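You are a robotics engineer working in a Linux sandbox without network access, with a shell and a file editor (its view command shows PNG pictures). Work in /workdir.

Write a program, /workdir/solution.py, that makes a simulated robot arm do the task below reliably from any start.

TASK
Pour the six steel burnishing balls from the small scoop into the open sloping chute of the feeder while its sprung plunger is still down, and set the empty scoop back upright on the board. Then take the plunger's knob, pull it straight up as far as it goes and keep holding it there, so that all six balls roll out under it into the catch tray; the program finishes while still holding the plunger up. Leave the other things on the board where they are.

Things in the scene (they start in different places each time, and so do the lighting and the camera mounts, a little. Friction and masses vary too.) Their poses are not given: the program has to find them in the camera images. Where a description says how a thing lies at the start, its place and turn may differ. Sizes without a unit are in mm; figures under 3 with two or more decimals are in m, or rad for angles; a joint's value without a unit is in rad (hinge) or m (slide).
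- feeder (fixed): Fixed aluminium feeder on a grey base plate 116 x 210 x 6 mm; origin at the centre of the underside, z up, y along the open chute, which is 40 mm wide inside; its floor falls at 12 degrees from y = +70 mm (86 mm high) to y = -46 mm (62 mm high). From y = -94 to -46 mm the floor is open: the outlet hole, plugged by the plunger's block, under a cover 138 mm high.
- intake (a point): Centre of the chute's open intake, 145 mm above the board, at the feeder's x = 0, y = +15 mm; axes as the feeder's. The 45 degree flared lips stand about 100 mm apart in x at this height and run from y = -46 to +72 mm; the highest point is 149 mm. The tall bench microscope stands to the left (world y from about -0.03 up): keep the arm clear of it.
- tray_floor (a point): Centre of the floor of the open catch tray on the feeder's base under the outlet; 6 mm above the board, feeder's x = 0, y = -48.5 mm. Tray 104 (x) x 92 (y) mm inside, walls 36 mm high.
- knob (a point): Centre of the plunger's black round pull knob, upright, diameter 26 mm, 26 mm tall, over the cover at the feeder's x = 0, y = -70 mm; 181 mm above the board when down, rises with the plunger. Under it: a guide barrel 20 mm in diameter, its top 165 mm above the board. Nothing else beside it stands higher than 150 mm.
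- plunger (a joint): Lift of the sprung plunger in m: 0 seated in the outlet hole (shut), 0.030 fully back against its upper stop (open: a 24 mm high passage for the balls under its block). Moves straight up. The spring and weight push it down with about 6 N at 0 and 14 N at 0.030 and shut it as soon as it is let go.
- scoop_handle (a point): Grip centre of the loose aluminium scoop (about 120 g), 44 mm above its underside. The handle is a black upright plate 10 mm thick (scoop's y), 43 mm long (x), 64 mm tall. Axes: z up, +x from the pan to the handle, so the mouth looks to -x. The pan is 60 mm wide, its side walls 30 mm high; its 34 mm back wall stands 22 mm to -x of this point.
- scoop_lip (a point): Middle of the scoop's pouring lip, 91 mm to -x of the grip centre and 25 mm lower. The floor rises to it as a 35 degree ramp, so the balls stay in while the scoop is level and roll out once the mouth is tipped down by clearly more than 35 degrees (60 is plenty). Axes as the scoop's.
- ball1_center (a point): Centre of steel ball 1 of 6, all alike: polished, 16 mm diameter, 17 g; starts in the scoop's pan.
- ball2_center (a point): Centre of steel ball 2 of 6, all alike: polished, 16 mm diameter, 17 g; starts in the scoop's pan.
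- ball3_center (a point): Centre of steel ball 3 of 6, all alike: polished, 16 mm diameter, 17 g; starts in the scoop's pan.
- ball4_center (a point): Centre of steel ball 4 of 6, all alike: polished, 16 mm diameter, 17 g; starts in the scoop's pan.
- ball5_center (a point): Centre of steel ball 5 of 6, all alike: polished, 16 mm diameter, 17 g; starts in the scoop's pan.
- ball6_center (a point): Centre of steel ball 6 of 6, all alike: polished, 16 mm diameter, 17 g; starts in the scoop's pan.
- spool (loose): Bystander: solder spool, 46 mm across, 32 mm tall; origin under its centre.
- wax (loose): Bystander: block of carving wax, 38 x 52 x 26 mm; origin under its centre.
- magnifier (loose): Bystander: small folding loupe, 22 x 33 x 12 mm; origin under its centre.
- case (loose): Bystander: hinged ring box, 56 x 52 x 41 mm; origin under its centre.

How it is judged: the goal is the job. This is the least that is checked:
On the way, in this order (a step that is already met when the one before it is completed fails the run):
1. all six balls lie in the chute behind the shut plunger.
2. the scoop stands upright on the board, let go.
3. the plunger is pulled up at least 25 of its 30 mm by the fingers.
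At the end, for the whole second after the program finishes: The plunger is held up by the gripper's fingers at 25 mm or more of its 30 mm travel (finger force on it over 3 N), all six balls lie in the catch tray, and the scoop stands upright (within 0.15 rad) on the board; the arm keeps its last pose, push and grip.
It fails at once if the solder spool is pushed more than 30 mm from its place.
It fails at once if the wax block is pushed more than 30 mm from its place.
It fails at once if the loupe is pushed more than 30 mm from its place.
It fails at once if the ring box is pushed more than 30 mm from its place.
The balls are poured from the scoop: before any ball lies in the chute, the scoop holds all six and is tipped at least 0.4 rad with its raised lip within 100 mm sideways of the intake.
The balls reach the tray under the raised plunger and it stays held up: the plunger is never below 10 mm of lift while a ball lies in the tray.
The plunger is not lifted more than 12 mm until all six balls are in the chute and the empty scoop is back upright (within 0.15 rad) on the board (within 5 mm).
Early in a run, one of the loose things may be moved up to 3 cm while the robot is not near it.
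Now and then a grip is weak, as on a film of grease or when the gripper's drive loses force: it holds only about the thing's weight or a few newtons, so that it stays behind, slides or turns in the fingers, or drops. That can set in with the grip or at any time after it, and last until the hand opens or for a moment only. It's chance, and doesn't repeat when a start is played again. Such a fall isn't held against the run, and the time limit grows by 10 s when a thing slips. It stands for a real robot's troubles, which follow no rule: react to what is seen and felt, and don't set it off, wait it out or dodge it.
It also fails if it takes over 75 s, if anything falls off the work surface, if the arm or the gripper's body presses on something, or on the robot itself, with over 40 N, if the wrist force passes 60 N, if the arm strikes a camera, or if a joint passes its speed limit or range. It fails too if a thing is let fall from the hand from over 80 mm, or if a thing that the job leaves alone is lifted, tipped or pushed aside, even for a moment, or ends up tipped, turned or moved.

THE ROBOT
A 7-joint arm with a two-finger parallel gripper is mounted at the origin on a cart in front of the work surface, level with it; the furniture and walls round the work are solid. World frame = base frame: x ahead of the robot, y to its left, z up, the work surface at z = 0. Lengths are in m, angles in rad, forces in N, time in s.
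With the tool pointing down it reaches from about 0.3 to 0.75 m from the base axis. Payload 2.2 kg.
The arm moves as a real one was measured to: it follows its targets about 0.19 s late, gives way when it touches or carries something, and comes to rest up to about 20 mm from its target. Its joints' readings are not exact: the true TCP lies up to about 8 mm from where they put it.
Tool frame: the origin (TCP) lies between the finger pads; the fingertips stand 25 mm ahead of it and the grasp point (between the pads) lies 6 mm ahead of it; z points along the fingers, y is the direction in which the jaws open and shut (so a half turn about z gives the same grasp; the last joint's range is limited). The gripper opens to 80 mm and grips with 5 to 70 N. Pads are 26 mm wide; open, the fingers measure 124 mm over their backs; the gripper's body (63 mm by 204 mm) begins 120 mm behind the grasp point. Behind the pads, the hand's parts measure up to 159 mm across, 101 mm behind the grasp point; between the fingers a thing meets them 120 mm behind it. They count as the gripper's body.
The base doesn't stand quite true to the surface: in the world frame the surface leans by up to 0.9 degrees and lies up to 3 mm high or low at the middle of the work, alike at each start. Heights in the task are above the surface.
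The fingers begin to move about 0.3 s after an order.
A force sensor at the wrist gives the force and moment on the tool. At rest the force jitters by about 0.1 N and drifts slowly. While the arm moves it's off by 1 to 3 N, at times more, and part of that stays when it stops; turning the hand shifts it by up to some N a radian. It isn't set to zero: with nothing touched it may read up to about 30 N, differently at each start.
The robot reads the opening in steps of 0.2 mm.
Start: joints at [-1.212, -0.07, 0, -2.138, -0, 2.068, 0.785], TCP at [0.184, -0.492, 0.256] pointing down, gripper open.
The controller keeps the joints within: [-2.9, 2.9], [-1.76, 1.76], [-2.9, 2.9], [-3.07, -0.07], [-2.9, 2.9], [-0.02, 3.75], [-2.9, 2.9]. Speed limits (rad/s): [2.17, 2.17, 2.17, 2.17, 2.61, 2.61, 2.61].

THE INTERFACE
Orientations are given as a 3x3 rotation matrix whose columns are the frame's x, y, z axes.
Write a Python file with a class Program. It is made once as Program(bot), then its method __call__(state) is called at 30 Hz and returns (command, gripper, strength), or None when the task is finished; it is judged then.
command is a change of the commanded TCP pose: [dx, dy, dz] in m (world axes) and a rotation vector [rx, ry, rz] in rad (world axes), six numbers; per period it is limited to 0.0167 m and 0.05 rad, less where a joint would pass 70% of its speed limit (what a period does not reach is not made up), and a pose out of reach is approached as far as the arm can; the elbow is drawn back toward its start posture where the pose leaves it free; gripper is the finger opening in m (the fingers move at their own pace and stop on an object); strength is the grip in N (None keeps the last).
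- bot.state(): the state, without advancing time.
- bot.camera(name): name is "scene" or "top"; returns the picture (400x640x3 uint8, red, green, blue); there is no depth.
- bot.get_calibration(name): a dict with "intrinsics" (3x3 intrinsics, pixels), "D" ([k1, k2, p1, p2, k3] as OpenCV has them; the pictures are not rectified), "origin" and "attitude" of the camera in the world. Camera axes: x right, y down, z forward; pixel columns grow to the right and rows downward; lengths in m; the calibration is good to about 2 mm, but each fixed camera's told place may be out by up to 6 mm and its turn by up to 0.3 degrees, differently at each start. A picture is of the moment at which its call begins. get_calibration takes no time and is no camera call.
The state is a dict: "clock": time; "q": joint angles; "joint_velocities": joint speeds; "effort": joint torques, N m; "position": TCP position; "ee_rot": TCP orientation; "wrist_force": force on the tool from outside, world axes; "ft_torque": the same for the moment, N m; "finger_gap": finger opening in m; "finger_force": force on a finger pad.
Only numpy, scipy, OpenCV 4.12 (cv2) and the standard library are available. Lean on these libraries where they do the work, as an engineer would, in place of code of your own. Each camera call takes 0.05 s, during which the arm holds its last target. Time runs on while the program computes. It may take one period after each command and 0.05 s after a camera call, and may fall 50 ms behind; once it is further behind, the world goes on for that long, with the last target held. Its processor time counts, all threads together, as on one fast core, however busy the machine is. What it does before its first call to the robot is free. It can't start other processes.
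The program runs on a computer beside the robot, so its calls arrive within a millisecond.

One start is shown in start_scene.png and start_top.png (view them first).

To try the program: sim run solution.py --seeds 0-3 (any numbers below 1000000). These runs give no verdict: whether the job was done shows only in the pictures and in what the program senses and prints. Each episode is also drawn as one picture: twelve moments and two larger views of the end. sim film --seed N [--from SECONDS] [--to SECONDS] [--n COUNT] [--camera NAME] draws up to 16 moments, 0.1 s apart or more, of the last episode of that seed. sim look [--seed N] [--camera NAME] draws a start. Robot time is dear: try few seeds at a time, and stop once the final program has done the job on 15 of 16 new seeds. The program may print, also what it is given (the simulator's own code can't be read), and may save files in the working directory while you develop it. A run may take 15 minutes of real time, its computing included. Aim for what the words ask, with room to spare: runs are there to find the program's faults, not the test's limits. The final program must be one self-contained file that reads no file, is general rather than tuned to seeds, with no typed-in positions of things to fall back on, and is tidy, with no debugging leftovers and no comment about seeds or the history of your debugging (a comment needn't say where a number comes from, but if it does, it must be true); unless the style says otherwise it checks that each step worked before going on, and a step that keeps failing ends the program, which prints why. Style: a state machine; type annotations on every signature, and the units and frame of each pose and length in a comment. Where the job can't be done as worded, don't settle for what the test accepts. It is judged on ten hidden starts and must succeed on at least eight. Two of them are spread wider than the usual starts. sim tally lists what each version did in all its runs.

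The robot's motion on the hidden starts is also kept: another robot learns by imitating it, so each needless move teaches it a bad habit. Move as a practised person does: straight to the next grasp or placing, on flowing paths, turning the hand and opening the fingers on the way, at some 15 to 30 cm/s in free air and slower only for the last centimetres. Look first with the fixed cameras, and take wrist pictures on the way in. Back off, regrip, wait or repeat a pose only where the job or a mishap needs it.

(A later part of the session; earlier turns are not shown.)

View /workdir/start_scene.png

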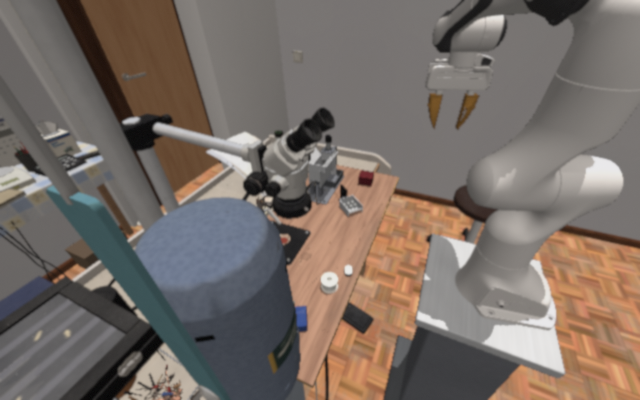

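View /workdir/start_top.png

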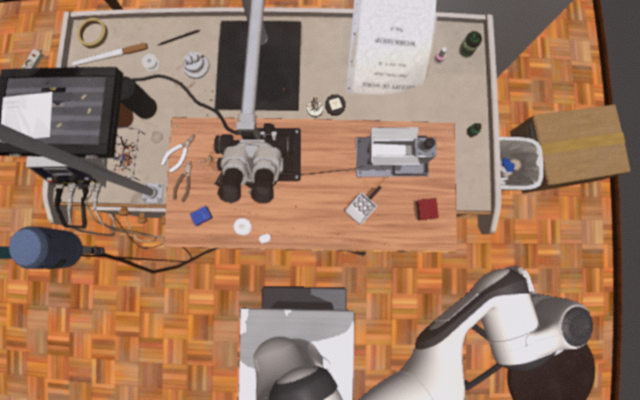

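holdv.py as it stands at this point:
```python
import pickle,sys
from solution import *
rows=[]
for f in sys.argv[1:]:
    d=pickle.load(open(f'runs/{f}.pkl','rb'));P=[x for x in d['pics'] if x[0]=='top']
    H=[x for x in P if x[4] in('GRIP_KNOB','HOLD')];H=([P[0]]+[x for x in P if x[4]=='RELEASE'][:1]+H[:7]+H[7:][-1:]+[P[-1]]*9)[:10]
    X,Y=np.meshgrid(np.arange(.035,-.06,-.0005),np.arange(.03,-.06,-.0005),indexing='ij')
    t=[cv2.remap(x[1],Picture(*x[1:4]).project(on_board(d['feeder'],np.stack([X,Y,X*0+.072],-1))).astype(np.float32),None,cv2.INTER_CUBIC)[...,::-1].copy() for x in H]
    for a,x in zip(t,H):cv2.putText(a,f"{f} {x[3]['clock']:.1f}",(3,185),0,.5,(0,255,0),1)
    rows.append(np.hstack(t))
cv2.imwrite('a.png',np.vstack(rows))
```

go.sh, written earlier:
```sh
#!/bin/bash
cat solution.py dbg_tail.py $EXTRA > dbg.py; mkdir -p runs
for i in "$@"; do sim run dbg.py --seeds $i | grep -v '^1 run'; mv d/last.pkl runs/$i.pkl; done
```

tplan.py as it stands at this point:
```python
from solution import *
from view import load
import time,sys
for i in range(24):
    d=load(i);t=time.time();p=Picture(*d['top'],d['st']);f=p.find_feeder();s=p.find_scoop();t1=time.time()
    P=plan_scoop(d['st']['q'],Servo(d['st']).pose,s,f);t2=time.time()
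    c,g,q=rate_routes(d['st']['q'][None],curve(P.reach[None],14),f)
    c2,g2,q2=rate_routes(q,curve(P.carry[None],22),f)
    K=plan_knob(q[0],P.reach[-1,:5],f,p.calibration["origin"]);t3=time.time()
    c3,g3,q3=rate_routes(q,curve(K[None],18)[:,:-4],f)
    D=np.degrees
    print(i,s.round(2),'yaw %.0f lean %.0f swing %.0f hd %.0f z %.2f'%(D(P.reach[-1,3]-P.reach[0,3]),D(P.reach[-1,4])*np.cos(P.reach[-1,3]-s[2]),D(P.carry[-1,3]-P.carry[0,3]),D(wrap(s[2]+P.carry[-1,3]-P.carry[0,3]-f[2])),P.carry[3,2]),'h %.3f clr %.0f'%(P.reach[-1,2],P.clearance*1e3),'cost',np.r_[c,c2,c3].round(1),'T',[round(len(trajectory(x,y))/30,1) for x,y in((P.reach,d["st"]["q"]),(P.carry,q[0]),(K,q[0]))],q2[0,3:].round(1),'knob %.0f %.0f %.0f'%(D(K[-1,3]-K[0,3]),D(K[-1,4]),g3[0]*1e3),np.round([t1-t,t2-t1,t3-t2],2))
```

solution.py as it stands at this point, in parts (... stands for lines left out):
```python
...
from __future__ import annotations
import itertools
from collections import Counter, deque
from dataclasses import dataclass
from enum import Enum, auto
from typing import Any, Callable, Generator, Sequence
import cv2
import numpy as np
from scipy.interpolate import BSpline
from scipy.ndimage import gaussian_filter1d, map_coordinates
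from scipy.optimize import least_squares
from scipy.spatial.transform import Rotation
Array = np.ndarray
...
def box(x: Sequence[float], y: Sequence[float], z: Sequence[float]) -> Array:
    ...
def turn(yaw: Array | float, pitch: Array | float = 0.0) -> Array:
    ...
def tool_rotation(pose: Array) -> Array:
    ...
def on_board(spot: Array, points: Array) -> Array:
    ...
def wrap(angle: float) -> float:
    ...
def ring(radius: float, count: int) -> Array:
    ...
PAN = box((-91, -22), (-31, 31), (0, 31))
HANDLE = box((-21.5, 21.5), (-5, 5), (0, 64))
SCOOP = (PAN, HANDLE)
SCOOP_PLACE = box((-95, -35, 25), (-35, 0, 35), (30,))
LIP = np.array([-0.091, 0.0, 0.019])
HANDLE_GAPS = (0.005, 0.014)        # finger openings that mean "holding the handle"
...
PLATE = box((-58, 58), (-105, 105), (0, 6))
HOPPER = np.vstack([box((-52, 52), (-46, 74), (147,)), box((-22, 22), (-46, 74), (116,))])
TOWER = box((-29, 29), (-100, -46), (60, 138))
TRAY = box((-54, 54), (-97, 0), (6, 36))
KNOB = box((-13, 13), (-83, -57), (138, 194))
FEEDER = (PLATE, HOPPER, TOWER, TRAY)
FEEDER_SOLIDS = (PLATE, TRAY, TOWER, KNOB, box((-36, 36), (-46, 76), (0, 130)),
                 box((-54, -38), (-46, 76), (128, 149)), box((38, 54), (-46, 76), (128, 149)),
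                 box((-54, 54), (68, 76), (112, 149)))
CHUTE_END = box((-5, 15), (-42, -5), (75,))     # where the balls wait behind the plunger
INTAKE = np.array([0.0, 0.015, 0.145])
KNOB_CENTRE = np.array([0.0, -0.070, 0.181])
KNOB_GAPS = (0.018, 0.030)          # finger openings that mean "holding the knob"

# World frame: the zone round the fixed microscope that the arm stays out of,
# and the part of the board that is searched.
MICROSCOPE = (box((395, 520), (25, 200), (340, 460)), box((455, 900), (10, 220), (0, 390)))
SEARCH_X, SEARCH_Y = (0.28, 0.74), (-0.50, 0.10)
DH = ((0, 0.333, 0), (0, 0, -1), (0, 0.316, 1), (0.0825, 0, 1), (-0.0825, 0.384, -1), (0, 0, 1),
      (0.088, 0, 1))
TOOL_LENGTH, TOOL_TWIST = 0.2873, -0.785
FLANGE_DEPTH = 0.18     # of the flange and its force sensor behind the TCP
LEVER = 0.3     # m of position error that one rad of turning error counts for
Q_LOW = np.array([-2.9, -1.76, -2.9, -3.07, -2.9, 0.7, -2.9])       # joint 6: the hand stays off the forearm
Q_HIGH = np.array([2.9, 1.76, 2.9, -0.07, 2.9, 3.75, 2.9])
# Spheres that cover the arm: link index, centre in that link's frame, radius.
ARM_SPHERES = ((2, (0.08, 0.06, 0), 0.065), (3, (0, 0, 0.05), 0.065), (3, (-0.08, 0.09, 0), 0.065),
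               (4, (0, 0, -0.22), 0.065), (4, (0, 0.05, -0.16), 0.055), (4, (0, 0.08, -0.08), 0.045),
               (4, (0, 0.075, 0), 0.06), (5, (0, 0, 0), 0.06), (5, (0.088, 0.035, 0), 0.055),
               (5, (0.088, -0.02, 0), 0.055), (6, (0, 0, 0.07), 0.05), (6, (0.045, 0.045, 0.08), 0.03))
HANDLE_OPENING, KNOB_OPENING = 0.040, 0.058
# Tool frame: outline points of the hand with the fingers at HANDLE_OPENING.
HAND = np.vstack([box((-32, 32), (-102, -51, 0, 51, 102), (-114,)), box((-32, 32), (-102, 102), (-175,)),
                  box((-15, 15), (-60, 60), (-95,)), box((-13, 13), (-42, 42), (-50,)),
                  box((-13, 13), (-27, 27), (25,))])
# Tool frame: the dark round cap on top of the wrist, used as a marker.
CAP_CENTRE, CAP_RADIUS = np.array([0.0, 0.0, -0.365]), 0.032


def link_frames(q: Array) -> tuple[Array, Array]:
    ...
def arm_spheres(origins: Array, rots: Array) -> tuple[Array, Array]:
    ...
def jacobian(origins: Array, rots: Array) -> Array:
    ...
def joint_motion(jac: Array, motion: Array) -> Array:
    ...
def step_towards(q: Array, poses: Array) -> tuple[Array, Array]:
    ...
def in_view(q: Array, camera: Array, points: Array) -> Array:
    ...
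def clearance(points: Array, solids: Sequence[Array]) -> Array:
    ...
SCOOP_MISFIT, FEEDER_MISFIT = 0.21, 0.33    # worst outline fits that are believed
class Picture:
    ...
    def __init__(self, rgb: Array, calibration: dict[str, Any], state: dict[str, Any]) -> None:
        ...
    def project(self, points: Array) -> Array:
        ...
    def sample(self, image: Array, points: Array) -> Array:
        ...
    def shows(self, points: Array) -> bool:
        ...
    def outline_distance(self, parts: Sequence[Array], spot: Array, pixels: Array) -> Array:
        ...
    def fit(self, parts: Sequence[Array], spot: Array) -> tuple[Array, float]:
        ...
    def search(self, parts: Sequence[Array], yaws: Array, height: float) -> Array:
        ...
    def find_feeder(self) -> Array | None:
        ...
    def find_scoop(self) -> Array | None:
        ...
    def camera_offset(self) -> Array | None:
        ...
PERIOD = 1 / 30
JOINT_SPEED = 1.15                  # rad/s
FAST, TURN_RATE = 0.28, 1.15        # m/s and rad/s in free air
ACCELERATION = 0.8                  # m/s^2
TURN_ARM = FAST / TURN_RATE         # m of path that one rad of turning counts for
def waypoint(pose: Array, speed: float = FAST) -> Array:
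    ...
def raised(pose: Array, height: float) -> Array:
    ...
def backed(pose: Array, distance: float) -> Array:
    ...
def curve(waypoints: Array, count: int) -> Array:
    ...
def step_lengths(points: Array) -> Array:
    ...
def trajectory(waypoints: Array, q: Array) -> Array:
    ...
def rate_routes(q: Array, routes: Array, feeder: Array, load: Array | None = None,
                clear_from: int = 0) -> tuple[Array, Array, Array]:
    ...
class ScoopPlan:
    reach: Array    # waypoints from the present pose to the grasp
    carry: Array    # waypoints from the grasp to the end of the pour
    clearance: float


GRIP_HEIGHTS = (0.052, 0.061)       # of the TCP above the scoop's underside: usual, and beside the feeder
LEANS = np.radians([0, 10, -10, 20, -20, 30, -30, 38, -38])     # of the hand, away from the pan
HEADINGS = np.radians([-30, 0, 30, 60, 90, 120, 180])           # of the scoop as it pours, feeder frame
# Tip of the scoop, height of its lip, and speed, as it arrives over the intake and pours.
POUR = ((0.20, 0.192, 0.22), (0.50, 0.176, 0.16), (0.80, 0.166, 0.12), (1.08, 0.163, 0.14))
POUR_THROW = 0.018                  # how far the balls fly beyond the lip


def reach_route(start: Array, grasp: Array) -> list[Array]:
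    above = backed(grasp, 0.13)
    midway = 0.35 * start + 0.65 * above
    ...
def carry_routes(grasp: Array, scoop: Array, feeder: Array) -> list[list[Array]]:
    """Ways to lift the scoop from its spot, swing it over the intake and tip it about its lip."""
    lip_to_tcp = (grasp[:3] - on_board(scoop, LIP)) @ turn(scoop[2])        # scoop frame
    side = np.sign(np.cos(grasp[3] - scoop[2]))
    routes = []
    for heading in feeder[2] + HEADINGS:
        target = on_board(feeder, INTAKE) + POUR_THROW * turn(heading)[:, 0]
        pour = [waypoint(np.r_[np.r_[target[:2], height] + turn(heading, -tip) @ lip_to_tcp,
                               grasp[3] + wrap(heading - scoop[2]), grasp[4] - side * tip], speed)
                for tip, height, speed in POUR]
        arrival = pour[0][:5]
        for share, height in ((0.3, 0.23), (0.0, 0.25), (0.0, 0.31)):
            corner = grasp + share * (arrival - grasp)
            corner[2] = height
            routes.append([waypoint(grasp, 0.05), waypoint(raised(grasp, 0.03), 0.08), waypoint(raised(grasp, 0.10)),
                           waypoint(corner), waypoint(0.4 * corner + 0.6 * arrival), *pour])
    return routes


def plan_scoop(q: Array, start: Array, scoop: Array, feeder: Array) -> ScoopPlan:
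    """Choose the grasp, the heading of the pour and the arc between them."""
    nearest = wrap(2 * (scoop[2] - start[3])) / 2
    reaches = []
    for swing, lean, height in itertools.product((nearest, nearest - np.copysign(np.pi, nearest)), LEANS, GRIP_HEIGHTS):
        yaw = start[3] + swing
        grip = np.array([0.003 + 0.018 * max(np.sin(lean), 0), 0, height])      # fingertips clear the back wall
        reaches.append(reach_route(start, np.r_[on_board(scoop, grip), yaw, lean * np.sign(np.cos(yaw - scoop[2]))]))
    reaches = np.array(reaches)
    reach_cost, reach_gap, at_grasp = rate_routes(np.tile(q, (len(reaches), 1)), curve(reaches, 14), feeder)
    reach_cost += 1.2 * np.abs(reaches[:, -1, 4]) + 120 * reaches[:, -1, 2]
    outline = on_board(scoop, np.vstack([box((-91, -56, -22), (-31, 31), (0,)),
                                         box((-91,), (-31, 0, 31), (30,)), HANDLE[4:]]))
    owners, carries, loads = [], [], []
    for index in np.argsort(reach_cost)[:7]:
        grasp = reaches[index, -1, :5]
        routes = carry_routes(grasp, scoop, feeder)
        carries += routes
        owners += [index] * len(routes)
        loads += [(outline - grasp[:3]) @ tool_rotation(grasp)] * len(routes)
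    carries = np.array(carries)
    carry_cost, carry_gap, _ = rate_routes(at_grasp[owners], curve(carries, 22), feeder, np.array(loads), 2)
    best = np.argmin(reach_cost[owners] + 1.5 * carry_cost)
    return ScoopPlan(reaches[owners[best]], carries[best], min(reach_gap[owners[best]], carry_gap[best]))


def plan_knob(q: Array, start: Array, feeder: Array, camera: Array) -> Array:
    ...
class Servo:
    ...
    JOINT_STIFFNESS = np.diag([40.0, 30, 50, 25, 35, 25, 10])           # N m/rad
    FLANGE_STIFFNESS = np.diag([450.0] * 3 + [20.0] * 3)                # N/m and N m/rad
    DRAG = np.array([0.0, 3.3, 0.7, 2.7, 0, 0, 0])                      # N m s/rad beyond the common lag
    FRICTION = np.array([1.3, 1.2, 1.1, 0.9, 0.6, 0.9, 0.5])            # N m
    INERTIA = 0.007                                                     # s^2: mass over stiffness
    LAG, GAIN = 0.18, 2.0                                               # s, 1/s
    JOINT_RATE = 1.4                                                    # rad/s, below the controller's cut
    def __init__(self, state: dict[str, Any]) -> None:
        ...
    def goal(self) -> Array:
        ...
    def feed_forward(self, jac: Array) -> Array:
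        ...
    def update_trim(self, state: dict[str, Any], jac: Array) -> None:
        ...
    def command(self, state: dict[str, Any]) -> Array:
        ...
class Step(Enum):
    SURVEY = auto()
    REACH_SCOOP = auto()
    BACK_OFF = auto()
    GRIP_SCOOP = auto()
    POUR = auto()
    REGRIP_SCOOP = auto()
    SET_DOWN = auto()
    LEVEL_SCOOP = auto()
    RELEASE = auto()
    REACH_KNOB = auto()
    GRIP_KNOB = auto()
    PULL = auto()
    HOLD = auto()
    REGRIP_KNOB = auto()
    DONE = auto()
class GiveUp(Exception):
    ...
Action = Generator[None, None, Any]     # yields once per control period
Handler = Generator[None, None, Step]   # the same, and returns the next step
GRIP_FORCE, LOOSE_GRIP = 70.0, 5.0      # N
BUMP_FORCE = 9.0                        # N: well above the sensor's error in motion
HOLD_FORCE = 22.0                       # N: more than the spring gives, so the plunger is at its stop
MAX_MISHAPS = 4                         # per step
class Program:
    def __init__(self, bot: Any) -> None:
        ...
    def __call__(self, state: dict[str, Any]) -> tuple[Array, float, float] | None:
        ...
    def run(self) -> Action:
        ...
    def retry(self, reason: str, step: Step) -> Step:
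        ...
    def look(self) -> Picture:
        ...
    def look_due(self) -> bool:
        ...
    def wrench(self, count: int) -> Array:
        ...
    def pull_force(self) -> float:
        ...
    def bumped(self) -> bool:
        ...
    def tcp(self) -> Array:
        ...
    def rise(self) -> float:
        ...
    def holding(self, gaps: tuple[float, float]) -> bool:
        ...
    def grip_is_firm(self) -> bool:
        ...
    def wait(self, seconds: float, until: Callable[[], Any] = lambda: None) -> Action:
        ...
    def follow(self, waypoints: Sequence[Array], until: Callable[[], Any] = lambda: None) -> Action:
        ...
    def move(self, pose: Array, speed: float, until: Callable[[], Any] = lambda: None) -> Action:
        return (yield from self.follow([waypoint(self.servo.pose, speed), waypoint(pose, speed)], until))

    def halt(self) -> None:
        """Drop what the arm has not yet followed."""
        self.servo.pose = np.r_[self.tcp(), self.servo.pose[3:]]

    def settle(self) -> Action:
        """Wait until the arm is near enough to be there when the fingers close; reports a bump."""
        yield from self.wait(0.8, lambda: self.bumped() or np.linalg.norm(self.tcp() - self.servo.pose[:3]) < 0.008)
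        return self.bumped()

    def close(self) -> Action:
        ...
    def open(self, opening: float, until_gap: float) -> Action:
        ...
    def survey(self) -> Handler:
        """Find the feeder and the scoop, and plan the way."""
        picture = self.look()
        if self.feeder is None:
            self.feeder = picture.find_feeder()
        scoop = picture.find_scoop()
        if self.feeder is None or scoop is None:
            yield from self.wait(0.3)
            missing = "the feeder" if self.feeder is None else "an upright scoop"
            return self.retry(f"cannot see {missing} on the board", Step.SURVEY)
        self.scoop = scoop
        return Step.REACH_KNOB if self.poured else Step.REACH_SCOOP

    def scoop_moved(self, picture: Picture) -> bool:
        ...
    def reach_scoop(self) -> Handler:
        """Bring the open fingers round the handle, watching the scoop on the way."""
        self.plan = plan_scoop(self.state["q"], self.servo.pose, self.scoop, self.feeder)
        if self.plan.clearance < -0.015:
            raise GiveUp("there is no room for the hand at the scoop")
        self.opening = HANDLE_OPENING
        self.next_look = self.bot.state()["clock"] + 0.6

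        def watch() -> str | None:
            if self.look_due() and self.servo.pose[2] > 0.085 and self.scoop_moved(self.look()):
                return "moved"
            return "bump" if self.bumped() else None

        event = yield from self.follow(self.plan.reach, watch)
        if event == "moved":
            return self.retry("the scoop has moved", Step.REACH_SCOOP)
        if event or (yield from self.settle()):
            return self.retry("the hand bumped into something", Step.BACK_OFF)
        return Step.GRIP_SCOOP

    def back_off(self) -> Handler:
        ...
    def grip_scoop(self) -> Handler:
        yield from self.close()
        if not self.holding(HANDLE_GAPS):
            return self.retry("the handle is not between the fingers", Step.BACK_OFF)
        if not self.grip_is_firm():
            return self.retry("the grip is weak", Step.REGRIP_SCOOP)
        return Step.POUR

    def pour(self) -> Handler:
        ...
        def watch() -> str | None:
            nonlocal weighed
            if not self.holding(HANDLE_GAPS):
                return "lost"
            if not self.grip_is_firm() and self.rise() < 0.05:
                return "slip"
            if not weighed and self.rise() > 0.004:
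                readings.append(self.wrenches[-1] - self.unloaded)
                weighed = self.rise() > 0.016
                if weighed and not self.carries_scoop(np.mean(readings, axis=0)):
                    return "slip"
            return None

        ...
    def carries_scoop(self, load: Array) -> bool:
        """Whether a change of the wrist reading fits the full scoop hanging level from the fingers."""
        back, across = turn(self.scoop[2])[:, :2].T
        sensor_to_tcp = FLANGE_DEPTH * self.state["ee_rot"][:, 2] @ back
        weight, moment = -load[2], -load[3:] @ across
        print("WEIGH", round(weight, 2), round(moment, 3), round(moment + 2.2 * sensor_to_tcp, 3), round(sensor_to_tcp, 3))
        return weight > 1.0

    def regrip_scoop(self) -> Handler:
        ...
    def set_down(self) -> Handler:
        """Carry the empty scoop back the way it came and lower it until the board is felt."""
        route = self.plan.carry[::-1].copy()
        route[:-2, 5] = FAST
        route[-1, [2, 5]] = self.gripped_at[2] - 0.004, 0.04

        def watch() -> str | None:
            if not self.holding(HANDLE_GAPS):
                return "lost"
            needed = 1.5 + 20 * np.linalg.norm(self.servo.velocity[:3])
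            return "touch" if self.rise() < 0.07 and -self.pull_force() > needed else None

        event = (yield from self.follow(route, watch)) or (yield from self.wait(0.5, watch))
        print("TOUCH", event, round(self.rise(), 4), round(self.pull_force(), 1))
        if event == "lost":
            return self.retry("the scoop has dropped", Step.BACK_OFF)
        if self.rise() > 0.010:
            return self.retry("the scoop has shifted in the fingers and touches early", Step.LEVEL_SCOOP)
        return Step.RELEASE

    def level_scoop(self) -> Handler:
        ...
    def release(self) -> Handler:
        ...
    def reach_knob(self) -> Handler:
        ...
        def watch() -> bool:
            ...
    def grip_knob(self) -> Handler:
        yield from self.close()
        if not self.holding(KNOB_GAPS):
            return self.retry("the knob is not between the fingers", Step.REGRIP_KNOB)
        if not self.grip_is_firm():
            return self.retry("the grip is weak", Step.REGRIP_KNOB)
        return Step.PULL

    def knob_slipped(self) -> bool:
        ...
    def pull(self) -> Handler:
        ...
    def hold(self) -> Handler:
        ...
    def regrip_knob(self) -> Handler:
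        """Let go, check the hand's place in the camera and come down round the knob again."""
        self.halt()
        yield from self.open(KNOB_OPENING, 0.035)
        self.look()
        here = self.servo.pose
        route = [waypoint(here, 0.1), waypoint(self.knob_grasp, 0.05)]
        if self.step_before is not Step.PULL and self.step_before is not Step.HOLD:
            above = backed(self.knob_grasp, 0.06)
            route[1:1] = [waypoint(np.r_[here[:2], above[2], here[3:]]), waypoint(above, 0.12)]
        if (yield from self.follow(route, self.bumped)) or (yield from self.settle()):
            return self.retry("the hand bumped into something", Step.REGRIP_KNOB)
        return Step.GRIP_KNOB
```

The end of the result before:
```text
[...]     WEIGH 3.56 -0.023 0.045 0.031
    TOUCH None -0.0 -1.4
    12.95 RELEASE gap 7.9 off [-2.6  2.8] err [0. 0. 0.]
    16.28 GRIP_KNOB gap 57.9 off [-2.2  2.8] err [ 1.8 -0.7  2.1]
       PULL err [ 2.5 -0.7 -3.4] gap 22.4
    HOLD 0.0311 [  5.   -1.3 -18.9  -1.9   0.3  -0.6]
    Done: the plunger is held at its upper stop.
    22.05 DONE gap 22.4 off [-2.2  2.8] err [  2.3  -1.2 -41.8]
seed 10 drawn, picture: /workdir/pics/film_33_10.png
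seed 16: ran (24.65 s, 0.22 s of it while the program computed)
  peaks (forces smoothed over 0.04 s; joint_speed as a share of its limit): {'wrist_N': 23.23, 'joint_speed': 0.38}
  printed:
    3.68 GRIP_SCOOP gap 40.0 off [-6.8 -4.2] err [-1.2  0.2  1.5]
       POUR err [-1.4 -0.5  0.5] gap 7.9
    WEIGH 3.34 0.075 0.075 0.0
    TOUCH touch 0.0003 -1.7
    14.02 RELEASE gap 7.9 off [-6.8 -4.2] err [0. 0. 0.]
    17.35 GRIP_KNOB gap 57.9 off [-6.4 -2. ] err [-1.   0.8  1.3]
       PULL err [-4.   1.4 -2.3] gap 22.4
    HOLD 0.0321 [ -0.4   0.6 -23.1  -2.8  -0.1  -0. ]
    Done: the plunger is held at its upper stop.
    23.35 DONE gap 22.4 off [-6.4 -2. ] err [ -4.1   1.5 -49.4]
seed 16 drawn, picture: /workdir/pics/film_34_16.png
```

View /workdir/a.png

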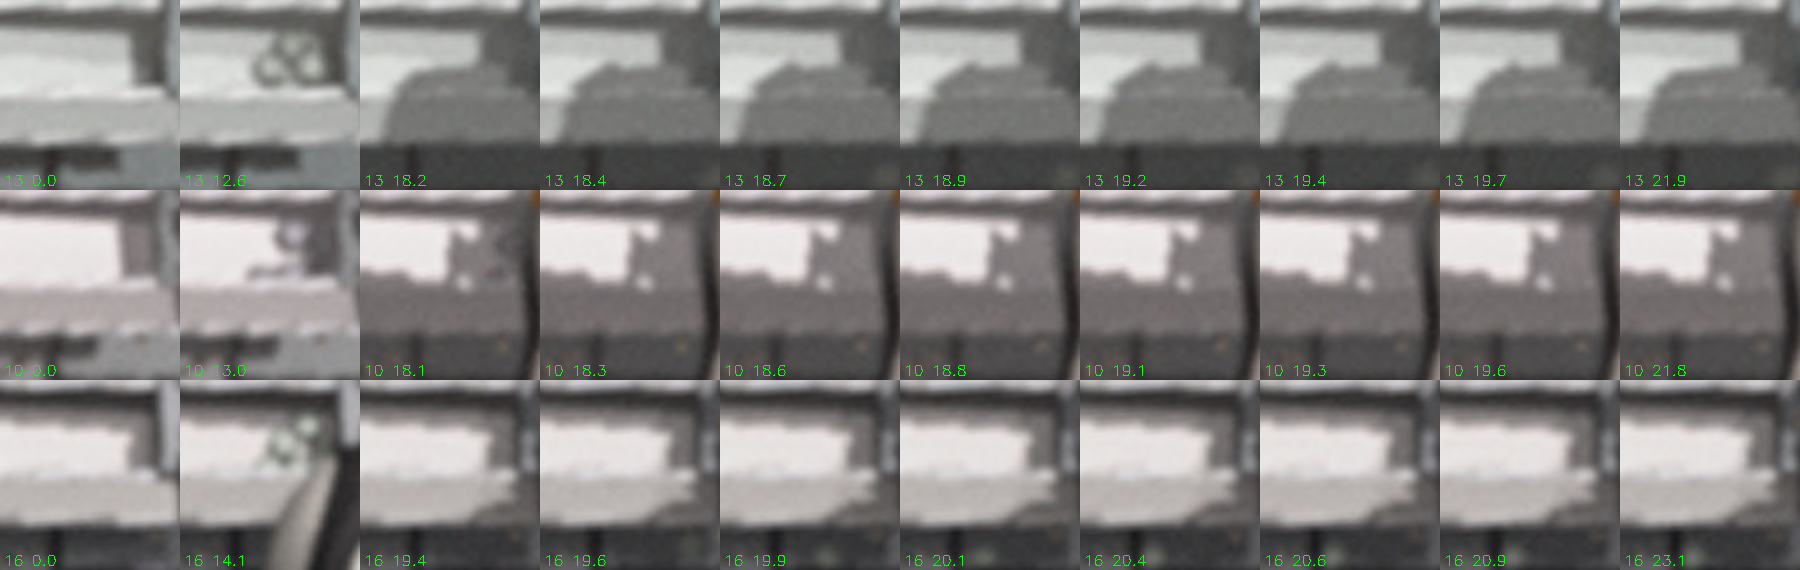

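```bash
cd /workdir; python3 - <<'E'
s=open('solution.py').read()
def rep(a,b):
    global s
    assert a in s,a
    s=s.replace(a,b)
rep('''HEADINGS = np.radians([-30, 0, 30, 60, 90, 120, 180])           # of the scoop as it pours, feeder frame
''','''# Headings of the scoop as it pours, feeder frame. They lie across the chute: poured along it,
# three balls arrive abreast, one rides on the others, and they can wedge under the plunger.
HEADINGS = np.radians([-30, -15, 0, 15, 30, 160, 180, 200])
''')
rep("POUR = ((0.20, 0.192, 0.22), (0.50, 0.176, 0.16), (0.80, 0.166, 0.12), (1.08, 0.163, 0.14))","POUR = ((0.20, 0.195, 0.22), (0.50, 0.180, 0.13), (0.80, 0.171, 0.11), (1.05, 0.168, 0.15))")
rep("INTAKE = np.array([0.0, 0.015, 0.145])","POUR_AIM = np.array([0.0, 0.022, 0.145])        # in the intake, upstream of where the balls queue")
rep("on_board(feeder, INTAKE)","on_board(feeder, POUR_AIM)")
rep('''[waypoint(grasp, 0.05), waypoint(raised(grasp, 0.03), 0.08), waypoint(raised(grasp, 0.10)),
''','''[waypoint(grasp, 0.06), waypoint(raised(grasp, 0.015), 0.06),
                           waypoint(raised(grasp, 0.04), 0.07), waypoint(raised(grasp, 0.10)),
''')
rep("np.array(loads), 2)","np.array(loads), 4)");rep("curve(carries, 22)","curve(carries, 26)")
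rep('''        route = self.plan.carry[::-1].copy()
        route[:-2, 5] = FAST
''','''        route = np.delete(self.plan.carry, 1, axis=0)[::-1]
        route[:, 5] = FAST
        route[-2, 5] = 0.10
''')
rep("self.gripped_at[2] - 0.004, 0.04","self.gripped_at[2] - 0.006, 0.04")
a=s.index('    def settle');b=s.index('    def open(')
s=s[:a]+'''    def close_on_arrival(self, grasp: Array) -> None:
        """The fingers are slow to start, so they get their order just before the hand is there."""
        if np.linalg.norm(self.servo.pose[:3] - grasp[:3]) < 0.005:
            self.opening = 0.0

    def close(self, gaps: tuple[float, float]) -> Action:
        self.opening, self.strength = 0.0, GRIP_FORCE
        yield from self.wait(1.0, lambda: self.state["finger_gap"] < gaps[1] + 0.008)
        self.unloaded = np.median(list(self.wrenches)[-8:], axis=0)
        self.servo.stiff = False
        yield from self.wait(0.5, self.grip_is_firm)
        yield
        self.gripped_at = self.tcp()

'''+s[b:]
rep('''            return "bump" if self.bumped() else None

''','''            self.close_on_arrival(self.plan.reach[-1])
            return "bump" if self.bumped() else None

''')
rep("if event or (yield from self.settle()):","if event:")
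rep('''        yield from self.close()
        if not self.holding(HANDLE''','''        yield from self.close(HANDLE_GAPS)
        if not self.holding(HANDLE''')
rep('''        yield from self.close()
''','''        self.look()
        yield from self.close(KNOB_GAPS)
''')
rep('''                self.look()
            return self.bumped()

        if (yield from self.follow(route, watch)) or (yield from self.settle()):''','''                self.look()
            self.close_on_arrival(self.knob_grasp)
            return self.bumped()

        if (yield from self.follow(route, watch)):''')
rep("if (yield from self.follow(route, self.bumped)) or (yield from self.settle()):","if (yield from self.follow(route, self.bumped)):")
rep('''            if not weighed and self.rise() > 0.004:''','''            if not weighed and self.rise() > 0.003:''')
rep("weighed = self.rise() > 0.016","weighed = self.rise() > 0.015")
rep('''round(moment + 2.2 * sensor_to_tcp, 3), round(sensor_to_tcp, 3))
        return weight > 1.0''','''round(moment + weight * sensor_to_tcp, 3), round(sensor_to_tcp, 3))
        return weight > 1.0''')
open('solution.py','w').write(s)
E
cat > x_hold.py <<'E'
def _hold(s):
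    for k in range(7):
        s.bot.camera('top');yield from s.wait(.25)
    print("HOLD", round(s.rise(), 4), (s.wrench(5) - s.unloaded).round(1))
    return Step.DONE
Program.hold=_hold
PEEK=False
E
sed -i 's/curve(P.carry\[None\],22)/curve(P.carry[None],26)/;s/P.carry\[3,2\]/P.carry[4,2]/' tplan.py; OMP_NUM_THREADS=1 python3 tplan.py | cut -c1-3,22-160
```

```text
0 [ yaw 26 lean 0 swing 62 hd 30 z 0.25 h 0.052 clr 20 cost [2.7 3.6 1.5] T [3.3, 4.4, 3.1] [-2.1  1.2  2.7 -1.2] knob -46 17 20 [0.12 0.13 0.
1 [ yaw 8 lean -10 swing -78 hd 30 z 0.23 h 0.052 clr 20 cost [2.5 3.6 1.6] T [3.0, 4.3, 3.0] [-2.2  1.4  2.   1.6] knob -44 26 24 [0.11 0.12 
2 [ yaw -72 lean -30 swing -18 hd 30 z 0.25 h 0.052 clr 18 cost [2.9 3.4 1.6] T [3.4, 4.2, 3.0] [-2.2  1.9  2.   1.3] knob 22 17 18 [0.12 0.12
3 [ yaw 45 lean -20 swing -124 hd 30 z 0.23 h 0.052 clr 20 cost [2.4 4.3 1.9] T [3.0, 4.9, 3.4] [-2.1  1.6  2.   1.5] knob 69 -17 28 [0.11 0.1
4 [ yaw -34 lean 0 swing 108 hd 15 z 0.23 h 0.052 clr 20 cost [2.4 4.  1.4] T [2.9, 4.7, 2.9] [-2.3  0.5  3.3 -0.6] knob -32 17 21 [0.11 0.12 
5 [ yaw -31 lean 30 swing 96 hd -15 z 0.25 h 0.052 clr 18 cost [2.5 4.2 1.4] T [3.0, 4.9, 2.9] [-2.4  0.5  2.7  0.1] knob -34 26 18 [0.1  0.12
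6 [ yaw -22 lean 10 swing 74 hd -15 z 0.23 h 0.052 clr 20 cost [2.7 3.6 1.6] T [3.2, 4.3, 3.0] [-2.4 -0.2  3.4  0.9] knob -14 17 26 [0.11 0.12
7 [ yaw 82 lean 0 swing 11 hd 30 z 0.23 h 0.052 clr 20 cost [2.8 3.3 1.5] T [3.3, 3.9, 3.0] [-2.1  1.3  2.4 -1.3] knob 32 -17 27 [0.11 0.12 0.
8 [ yaw -49 lean 0 swing 125 hd 0 z 0.23 h 0.052 clr 20 cost [2.4 4.3 1.4] T [3.0, 5.5, 3.0] [-2.4  2.   2.6 -1.4] knob 29 17 27 [0.13 0.13 0.
9 [ yaw 49 lean -20 swing -123 hd 30 z 0.25 h 0.052 clr 20 cost [2.9 4.7 1.8] T [3.4, 5.3, 3.2] [-2.1  1.6  2.   1.5] knob -69 17 27 [0.12 0.1
10 ] yaw 117 lean 0 swing -25 hd 30 z 0.23 h 0.052 clr 19 cost [3.1 3.5 1.3] T [3.6, 4.2, 2.8] [-2.3  1.6  2.5 -1.3] knob -2 -26 25 [0.12 0.12
11 ] yaw -30 lean 0 swing 103 hd 15 z 0.23 h 0.052 clr 20 cost [2.5 4.  1.5] T [3.0, 4.6, 3.0] [-2.4  0.6  3.4 -0.6] knob -21 17 26 [0.12 0.12
12 ] yaw 50 lean -30 swing 42 hd 30 z 0.31 h 0.052 clr 11 cost [2.5 6.6 1.8] T [3.3, 5.1, 3.7] [-2.6  2.2  1.8 -1.9] knob 79 -26 24 [0.12 0.13
13 ] yaw -61 lean -38 swing -26 hd 30 z 0.23 h 0.052 clr 20 cost [3.6 4.  2.3] T [3.5, 4.0, 3.2] [-2.1  1.9  1.9  1.2] knob 10 17 26 [0.13 0.1
14 ] yaw 52 lean -20 swing -128 hd 30 z 0.25 h 0.052 clr 20 cost [2.7 4.6 1.8] T [3.2, 5.3, 3.4] [-2.   1.5  2.   1.5] knob 63 -17 27 [0.12 0.
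15 ] yaw 148 lean 0 swing -59 hd 30 z 0.25 h 0.061 clr 8 cost [5.4 5.4 3.2] T [4.1, 4.3, 2.9] [-2.2  1.5  2.5 -1.3] knob -3 -17 8 [0.12 0.13 0
16 ] yaw -27 lean -30 swing -57 hd 30 z 0.31 h 0.052 clr 5 cost [2.6 3.8 1.3] T [3.1, 4.6, 2.8] [-2.4  2.   1.9  1.3] knob -24 26 24 [0.12 0.1
17 ] yaw -14 lean 0 swing 80 hd 0 z 0.23 h 0.052 clr 16 cost [2.9 3.8 1.6] T [3.3, 4.9, 3.0] [-2.3  2.   2.7 -1.4] knob -52 17 27 [0.13 0.13 0
18 ] yaw 26 lean -30 swing -116 hd 30 z 0.23 h 0.052 clr 13 cost [2.9 4.2 1.7] T [3.5, 4.8, 3.2] [-2.1  1.9  2.   1.3] knob -61 17 27 [0.12 0.
19 ] yaw -18 lean 20 swing 47 hd -30 z 0.25 h 0.052 clr -5 cost [12.7 15.1 11.1] T [3.5, 4.3, 2.9] [-2.4 -0.7  2.9  1.8] knob -33 26 -2 [0.12 
20 ] yaw -23 lean -20 swing -57 hd 30 z 0.25 h 0.052 clr 11 cost [3.5 4.3 2.1] T [3.3, 4.3, 2.9] [-2.3  1.7  2.   1.5] knob -28 17 11 [0.12 0.
21 ] yaw 74 lean 30 swing 14 hd -160 z 0.23 h 0.052 clr 20 cost [4.4 4.4 1.8] T [3.6, 4.2, 3.8] [-1.  -0.1  1.3 -0. ] knob 41 -26 26 [0.11 0.1
22 ] yaw -72 lean -38 swing -5 hd 30 z 0.23 h 0.052 clr 20 cost [2.7 3.6 1.6] T [3.2, 4.1, 3.0] [-2.3  1.9  1.7  1.2] knob 21 26 25 [0.12 0.12
23 ] yaw -53 lean -38 swing -30 hd 30 z 0.25 h 0.052 clr 20 cost [2.8 5.6 1.4] T [3.3, 4.2, 2.9] [-2.5  2.1  1.7  1.1] knob 3 26 24 [0.12 0.12
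```

```bash
cd /workdir; python3 - <<'E'
s=open('solution.py').read()
def rep(a,b):
    global s
    assert a in s,a
    s=s.replace(a,b)
rep("[-30, -15, 0, 15, 30, 160, 180, 200]","[-25, -12, 0, 12, 25, 160, 190]")
rep("((0.3, 0.23), (0.0, 0.25), (0.0, 0.31))","((0.3, 0.23), (0.0, 0.25), (0.0, 0.31), (-0.25, 0.29))")
rep("box((-32, 32), (-102, -51, 0, 51, 102), (-114,))","box((-32, 0, 32), (-102, -68, -34, 34, 68, 102), (-114,))")
open('solution.py','w').write(s)
E
OMP_NUM_THREADS=1 python3 tplan.py | cut -c1-3,22-170 | sed -n '13p;16,22p'; EXTRA=x_hold.py ./go.sh 19 21 12 15 16 8 | grep -v 'drawn\|printed\|Done'; python3 holdv.py 19 21 12 15 16 8
```

View /workdir/a.png

```text
12 ] yaw 50 lean -30 swing 37 hd 25 z 0.31 h 0.052 clr 11 cost [2.5 6.5 1.8] T [3.3, 5.2, 3.7] [-2.6  2.3  1.9 -2. ] knob 79 -26 24 [0.12 0.13 0.06]
15 ] yaw 148 lean 0 swing -64 hd 25 z 0.25 h 0.061 clr 8 cost [5.4 5.5 3.2] T [4.1, 4.5, 2.9] [-2.2  1.6  2.6 -1.3] knob -3 -17 8 [0.11 0.13 0.06]
16 ] yaw -27 lean -30 swing -75 hd 12 z 0.31 h 0.052 clr 6 cost [2.6 4.  1.3] T [3.1, 5.1, 2.8] [-2.5  2.4  2.   1.1] knob -24 26 24 [0.11 0.13 0.06]
17 ] yaw -14 lean 0 swing 80 hd 0 z 0.23 h 0.052 clr 16 cost [2.9 3.8 1.6] T [3.3, 4.9, 3.0] [-2.3  2.   2.7 -1.4] knob -52 17 23 [0.12 0.13 0.06]
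18 ] yaw 26 lean -30 swing -121 hd 25 z 0.23 h 0.052 clr 13 cost [2.9 4.2 1.7] T [3.5, 4.9, 3.2] [-2.2  2.   2.   1.3] knob -61 17 27 [0.11 0.13 0.06]
19 ] yaw -18 lean 20 swing 52 hd -25 z 0.25 h 0.052 clr -5 cost [12.7 15.3 11.1] T [3.5, 4.3, 2.9] [-2.5 -0.6  3.   1.6] knob -33 26 -2 [0.11 0.13 0.06]
20 ] yaw 157 lean -10 swing -62 hd 25 z 0.25 h 0.052 clr 10 cost [4.7 4.7 2.4] T [4.3, 4.4, 2.9] [-2.3  1.7  2.2 -1.5] knob -28 -26 10 [0.12 0.13 0.06]
21 ] yaw 74 lean 30 swing 4 hd -170 z 0.23 h 0.052 clr 20 cost [4.4 5.4 1.8] T [3.6, 4.3, 3.8] [-0.8 -0.1  1.2  0.1] knob 41 -26 26 [0.11 0.13 0.06]
seed 19: ran (28.1 s, 1.03 s of it while the program computed)
  peaks (forces smoothed over 0.04 s; joint_speed as a share of its limit): {'wrist_N': 22.67, 'joint_speed': 0.24}
    3.1 s, REACH_SCOOP: the hand bumped into something.
    3.10 BACK_OFF gap 39.8 off [-0.6  6.1] err [-0.  0. -0.]
    9.0 s, REACH_SCOOP: the hand bumped into something.
    9.02 BACK_OFF gap 39.8 off [-0.6  6.1] err [-0.  0.  0.]
    14.9 s, REACH_SCOOP: the hand bumped into something.
    14.94 BACK_OFF gap 39.8 off [-0.4  6.1] err [0. 0. 0.]
    20.9 s, REACH_SCOOP: the hand bumped into something.
    20.87 BACK_OFF gap 39.8 off [0.  5.7] err [-0.  0.  0.]
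    Gave up in REACH_SCOOP: the hand bumped into something.
seed 21: ran (22.63 s, 0.27 s of it while the program computed)
  peaks (forces smoothed over 0.04 s; joint_speed as a share of its limit): {'wrist_N': 23.68, 'joint_speed': 0.57}
    4.25 GRIP_SCOOP gap 36.6 off [2.8 4.8] err [-1.7 -1.  -1.2]
       POUR err [-1.7  0.1 -2.2] gap 7.7
    WEIGH 3.11 0.457 0.182 -0.089
    TOUCH touch 0.0002 -1.7
    13.58 RELEASE gap 7.7 off [2.8 4.8] err [0. 0. 0.]
    18.00 GRIP_KNOB gap 54.5 off [2.6 5.4] err [-1.7  0.4  1.3]
       PULL err [-0.7 -0.6 -1.6] gap 22.4
    HOLD 0.0313 [  7.   -2.1 -22.4  -2.6  -0.1  -0.9]
    21.33 DONE gap 22.4 off [2.6 5.4] err [ -0.7  -1.1 -47.1]
seed 12: ran (23.75 s, 0.27 s of it while the program computed)
  peaks (forces smoothed over 0.04 s; joint_speed as a share of its limit): {'wrist_N': 24.29, 'joint_speed': 0.48}
    3.90 GRIP_SCOOP gap 36.6 off [-1.8  4.8] err [-1.9 -1.5 -0.9]
       POUR err [-0.8 -0.6 -0.3] gap 7.9
    WEIGH 2.31 -0.251 -0.045 0.089
    TOUCH touch 0.0002 -2.9
    14.80 RELEASE gap 7.9 off [-1.8  4.8] err [0. 0. 0.]
    19.12 GRIP_KNOB gap 54.5 off [-1.   4.6] err [-2.2  0.9  1.8]
       PULL err [ 1.3 -1.5 -0.8] gap 22.4
    HOLD 0.0313 [  5.9  -1.2 -23.5  -2.8  -0.3  -0.8]
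    22.45 DONE gap 22.4 off [-1.   4.6] err [  1.2  -1.7 -46.3]
seed 15: ran (23.65 s, 0.27 s of it while the program computed)
  peaks (forces smoothed over 0.04 s; joint_speed as a share of its limit): {'wrist_N': 18.77, 'joint_speed': 0.47}
    4.77 GRIP_SCOOP gap 36.6 off [-3.   0.8] err [-1.1  0.4  1.5]
       POUR err [-1.6  0.2  1. ] gap 7.7
    5.3 s, POUR: the scoop slips in the fingers.
    5.27 REGRIP_SCOOP gap 8.5 off [-3.   0.8] err [-1.6  0.2  0.1]
    6.10 GRIP_SCOOP gap 22.2 off [-3.   0.8] err [-1.  -1.3  0.6]
       POUR err [-0.   0.1  0.1] gap 6.8
    WEIGH 2.71 0.099 0.098 -0.0
    TOUCH touch 0.0001 -1.5
    16.57 RELEASE gap 6.8 off [-3.   0.8] err [0. 0. 0.]
    19.98 GRIP_KNOB gap 54.5 off [-2.2  3.8] err [0.7 1.4 2.4]
       PULL err [ 0.6  0.7 -0.9] gap 18.7
    21.6 s, PULL: the knob has slipped.
    21.57 REGRIP_KNOB gap 17.9 off [-2.2  3.8] err [0. 0. 0.]
    22.1 s, REGRIP_KNOB: the hand bumped into something.
    22.2 s, REGRIP_KNOB: the hand bumped into something.
    22.2 s, REGRIP_KNOB: the hand bumped into something.
    22.3 s, REGRIP_KNOB: the hand bumped into something.
    Gave up in REGRIP_KNOB: the hand bumped into something.
seed 16: ran (23.04 s, 0.28 s of it while the program computed)
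  peaks (forces smoothed over 0.04 s; joint_speed as a share of its limit): {'wrist_N': 19.13, 'joint_speed': 0.52}
    3.62 GRIP_SCOOP gap 33.9 off [-5.6 -1.4] err [-1.  -0.2  1.7]
       POUR err [-0.8  0.2  1.7] gap 7.7
    WEIGH 3.1 -0.305 -0.027 0.09
    TOUCH touch 0.0001 -1.7
    15.06 RELEASE gap 7.7 off [-5.6 -1.4] err [0. 0. 0.]
    18.48 GRIP_KNOB gap 54.5 off [-5.6 -1.4] err [-2.   0.5  1.9]
       PULL err [-1.5  0.5 -0.7] gap 22.4
    HOLD 0.0309 [  1.   -0.3 -19.2  -2.3   0.8  -0.2]
    21.74 DONE gap 22.4 off [-5.6 -1.4] err [ -1.5   0.3 -44.3]
seed 8: ran (23.42 s, 0.26 s of it while the program computed)
  peaks (forces smoothed over 0.04 s; joint_speed as a share of its limit): {'wrist_N': 22.75, 'joint_speed': 0.51}
    3.54 GRIP_SCOOP gap 36.6 off [-3.6 -3. ] err [-0.   1.1  1. ]
       POUR err [-0.6  0.6  0.5] gap 7.9
    WEIGH 2.72 0.075 0.078 0.001
    TOUCH touch 0.0001 -1.6
    15.47 RELEASE gap 7.9 off [-3.6 -3. ] err [0. 0. 0.]
    18.93 GRIP_KNOB gap 54.5 off [-2.4 -1.4] err [-0.6  0.3  1.8]
       PULL err [ 1.3 -1.5 -1.2] gap 22.4
    HOLD 0.0312 [  7.2  -2.5 -21.6  -2.5  -0.1  -0.9]
    22.12 DONE gap 22.4 off [-2.4 -1.4] err [  1.   -1.7 -42.2]
```

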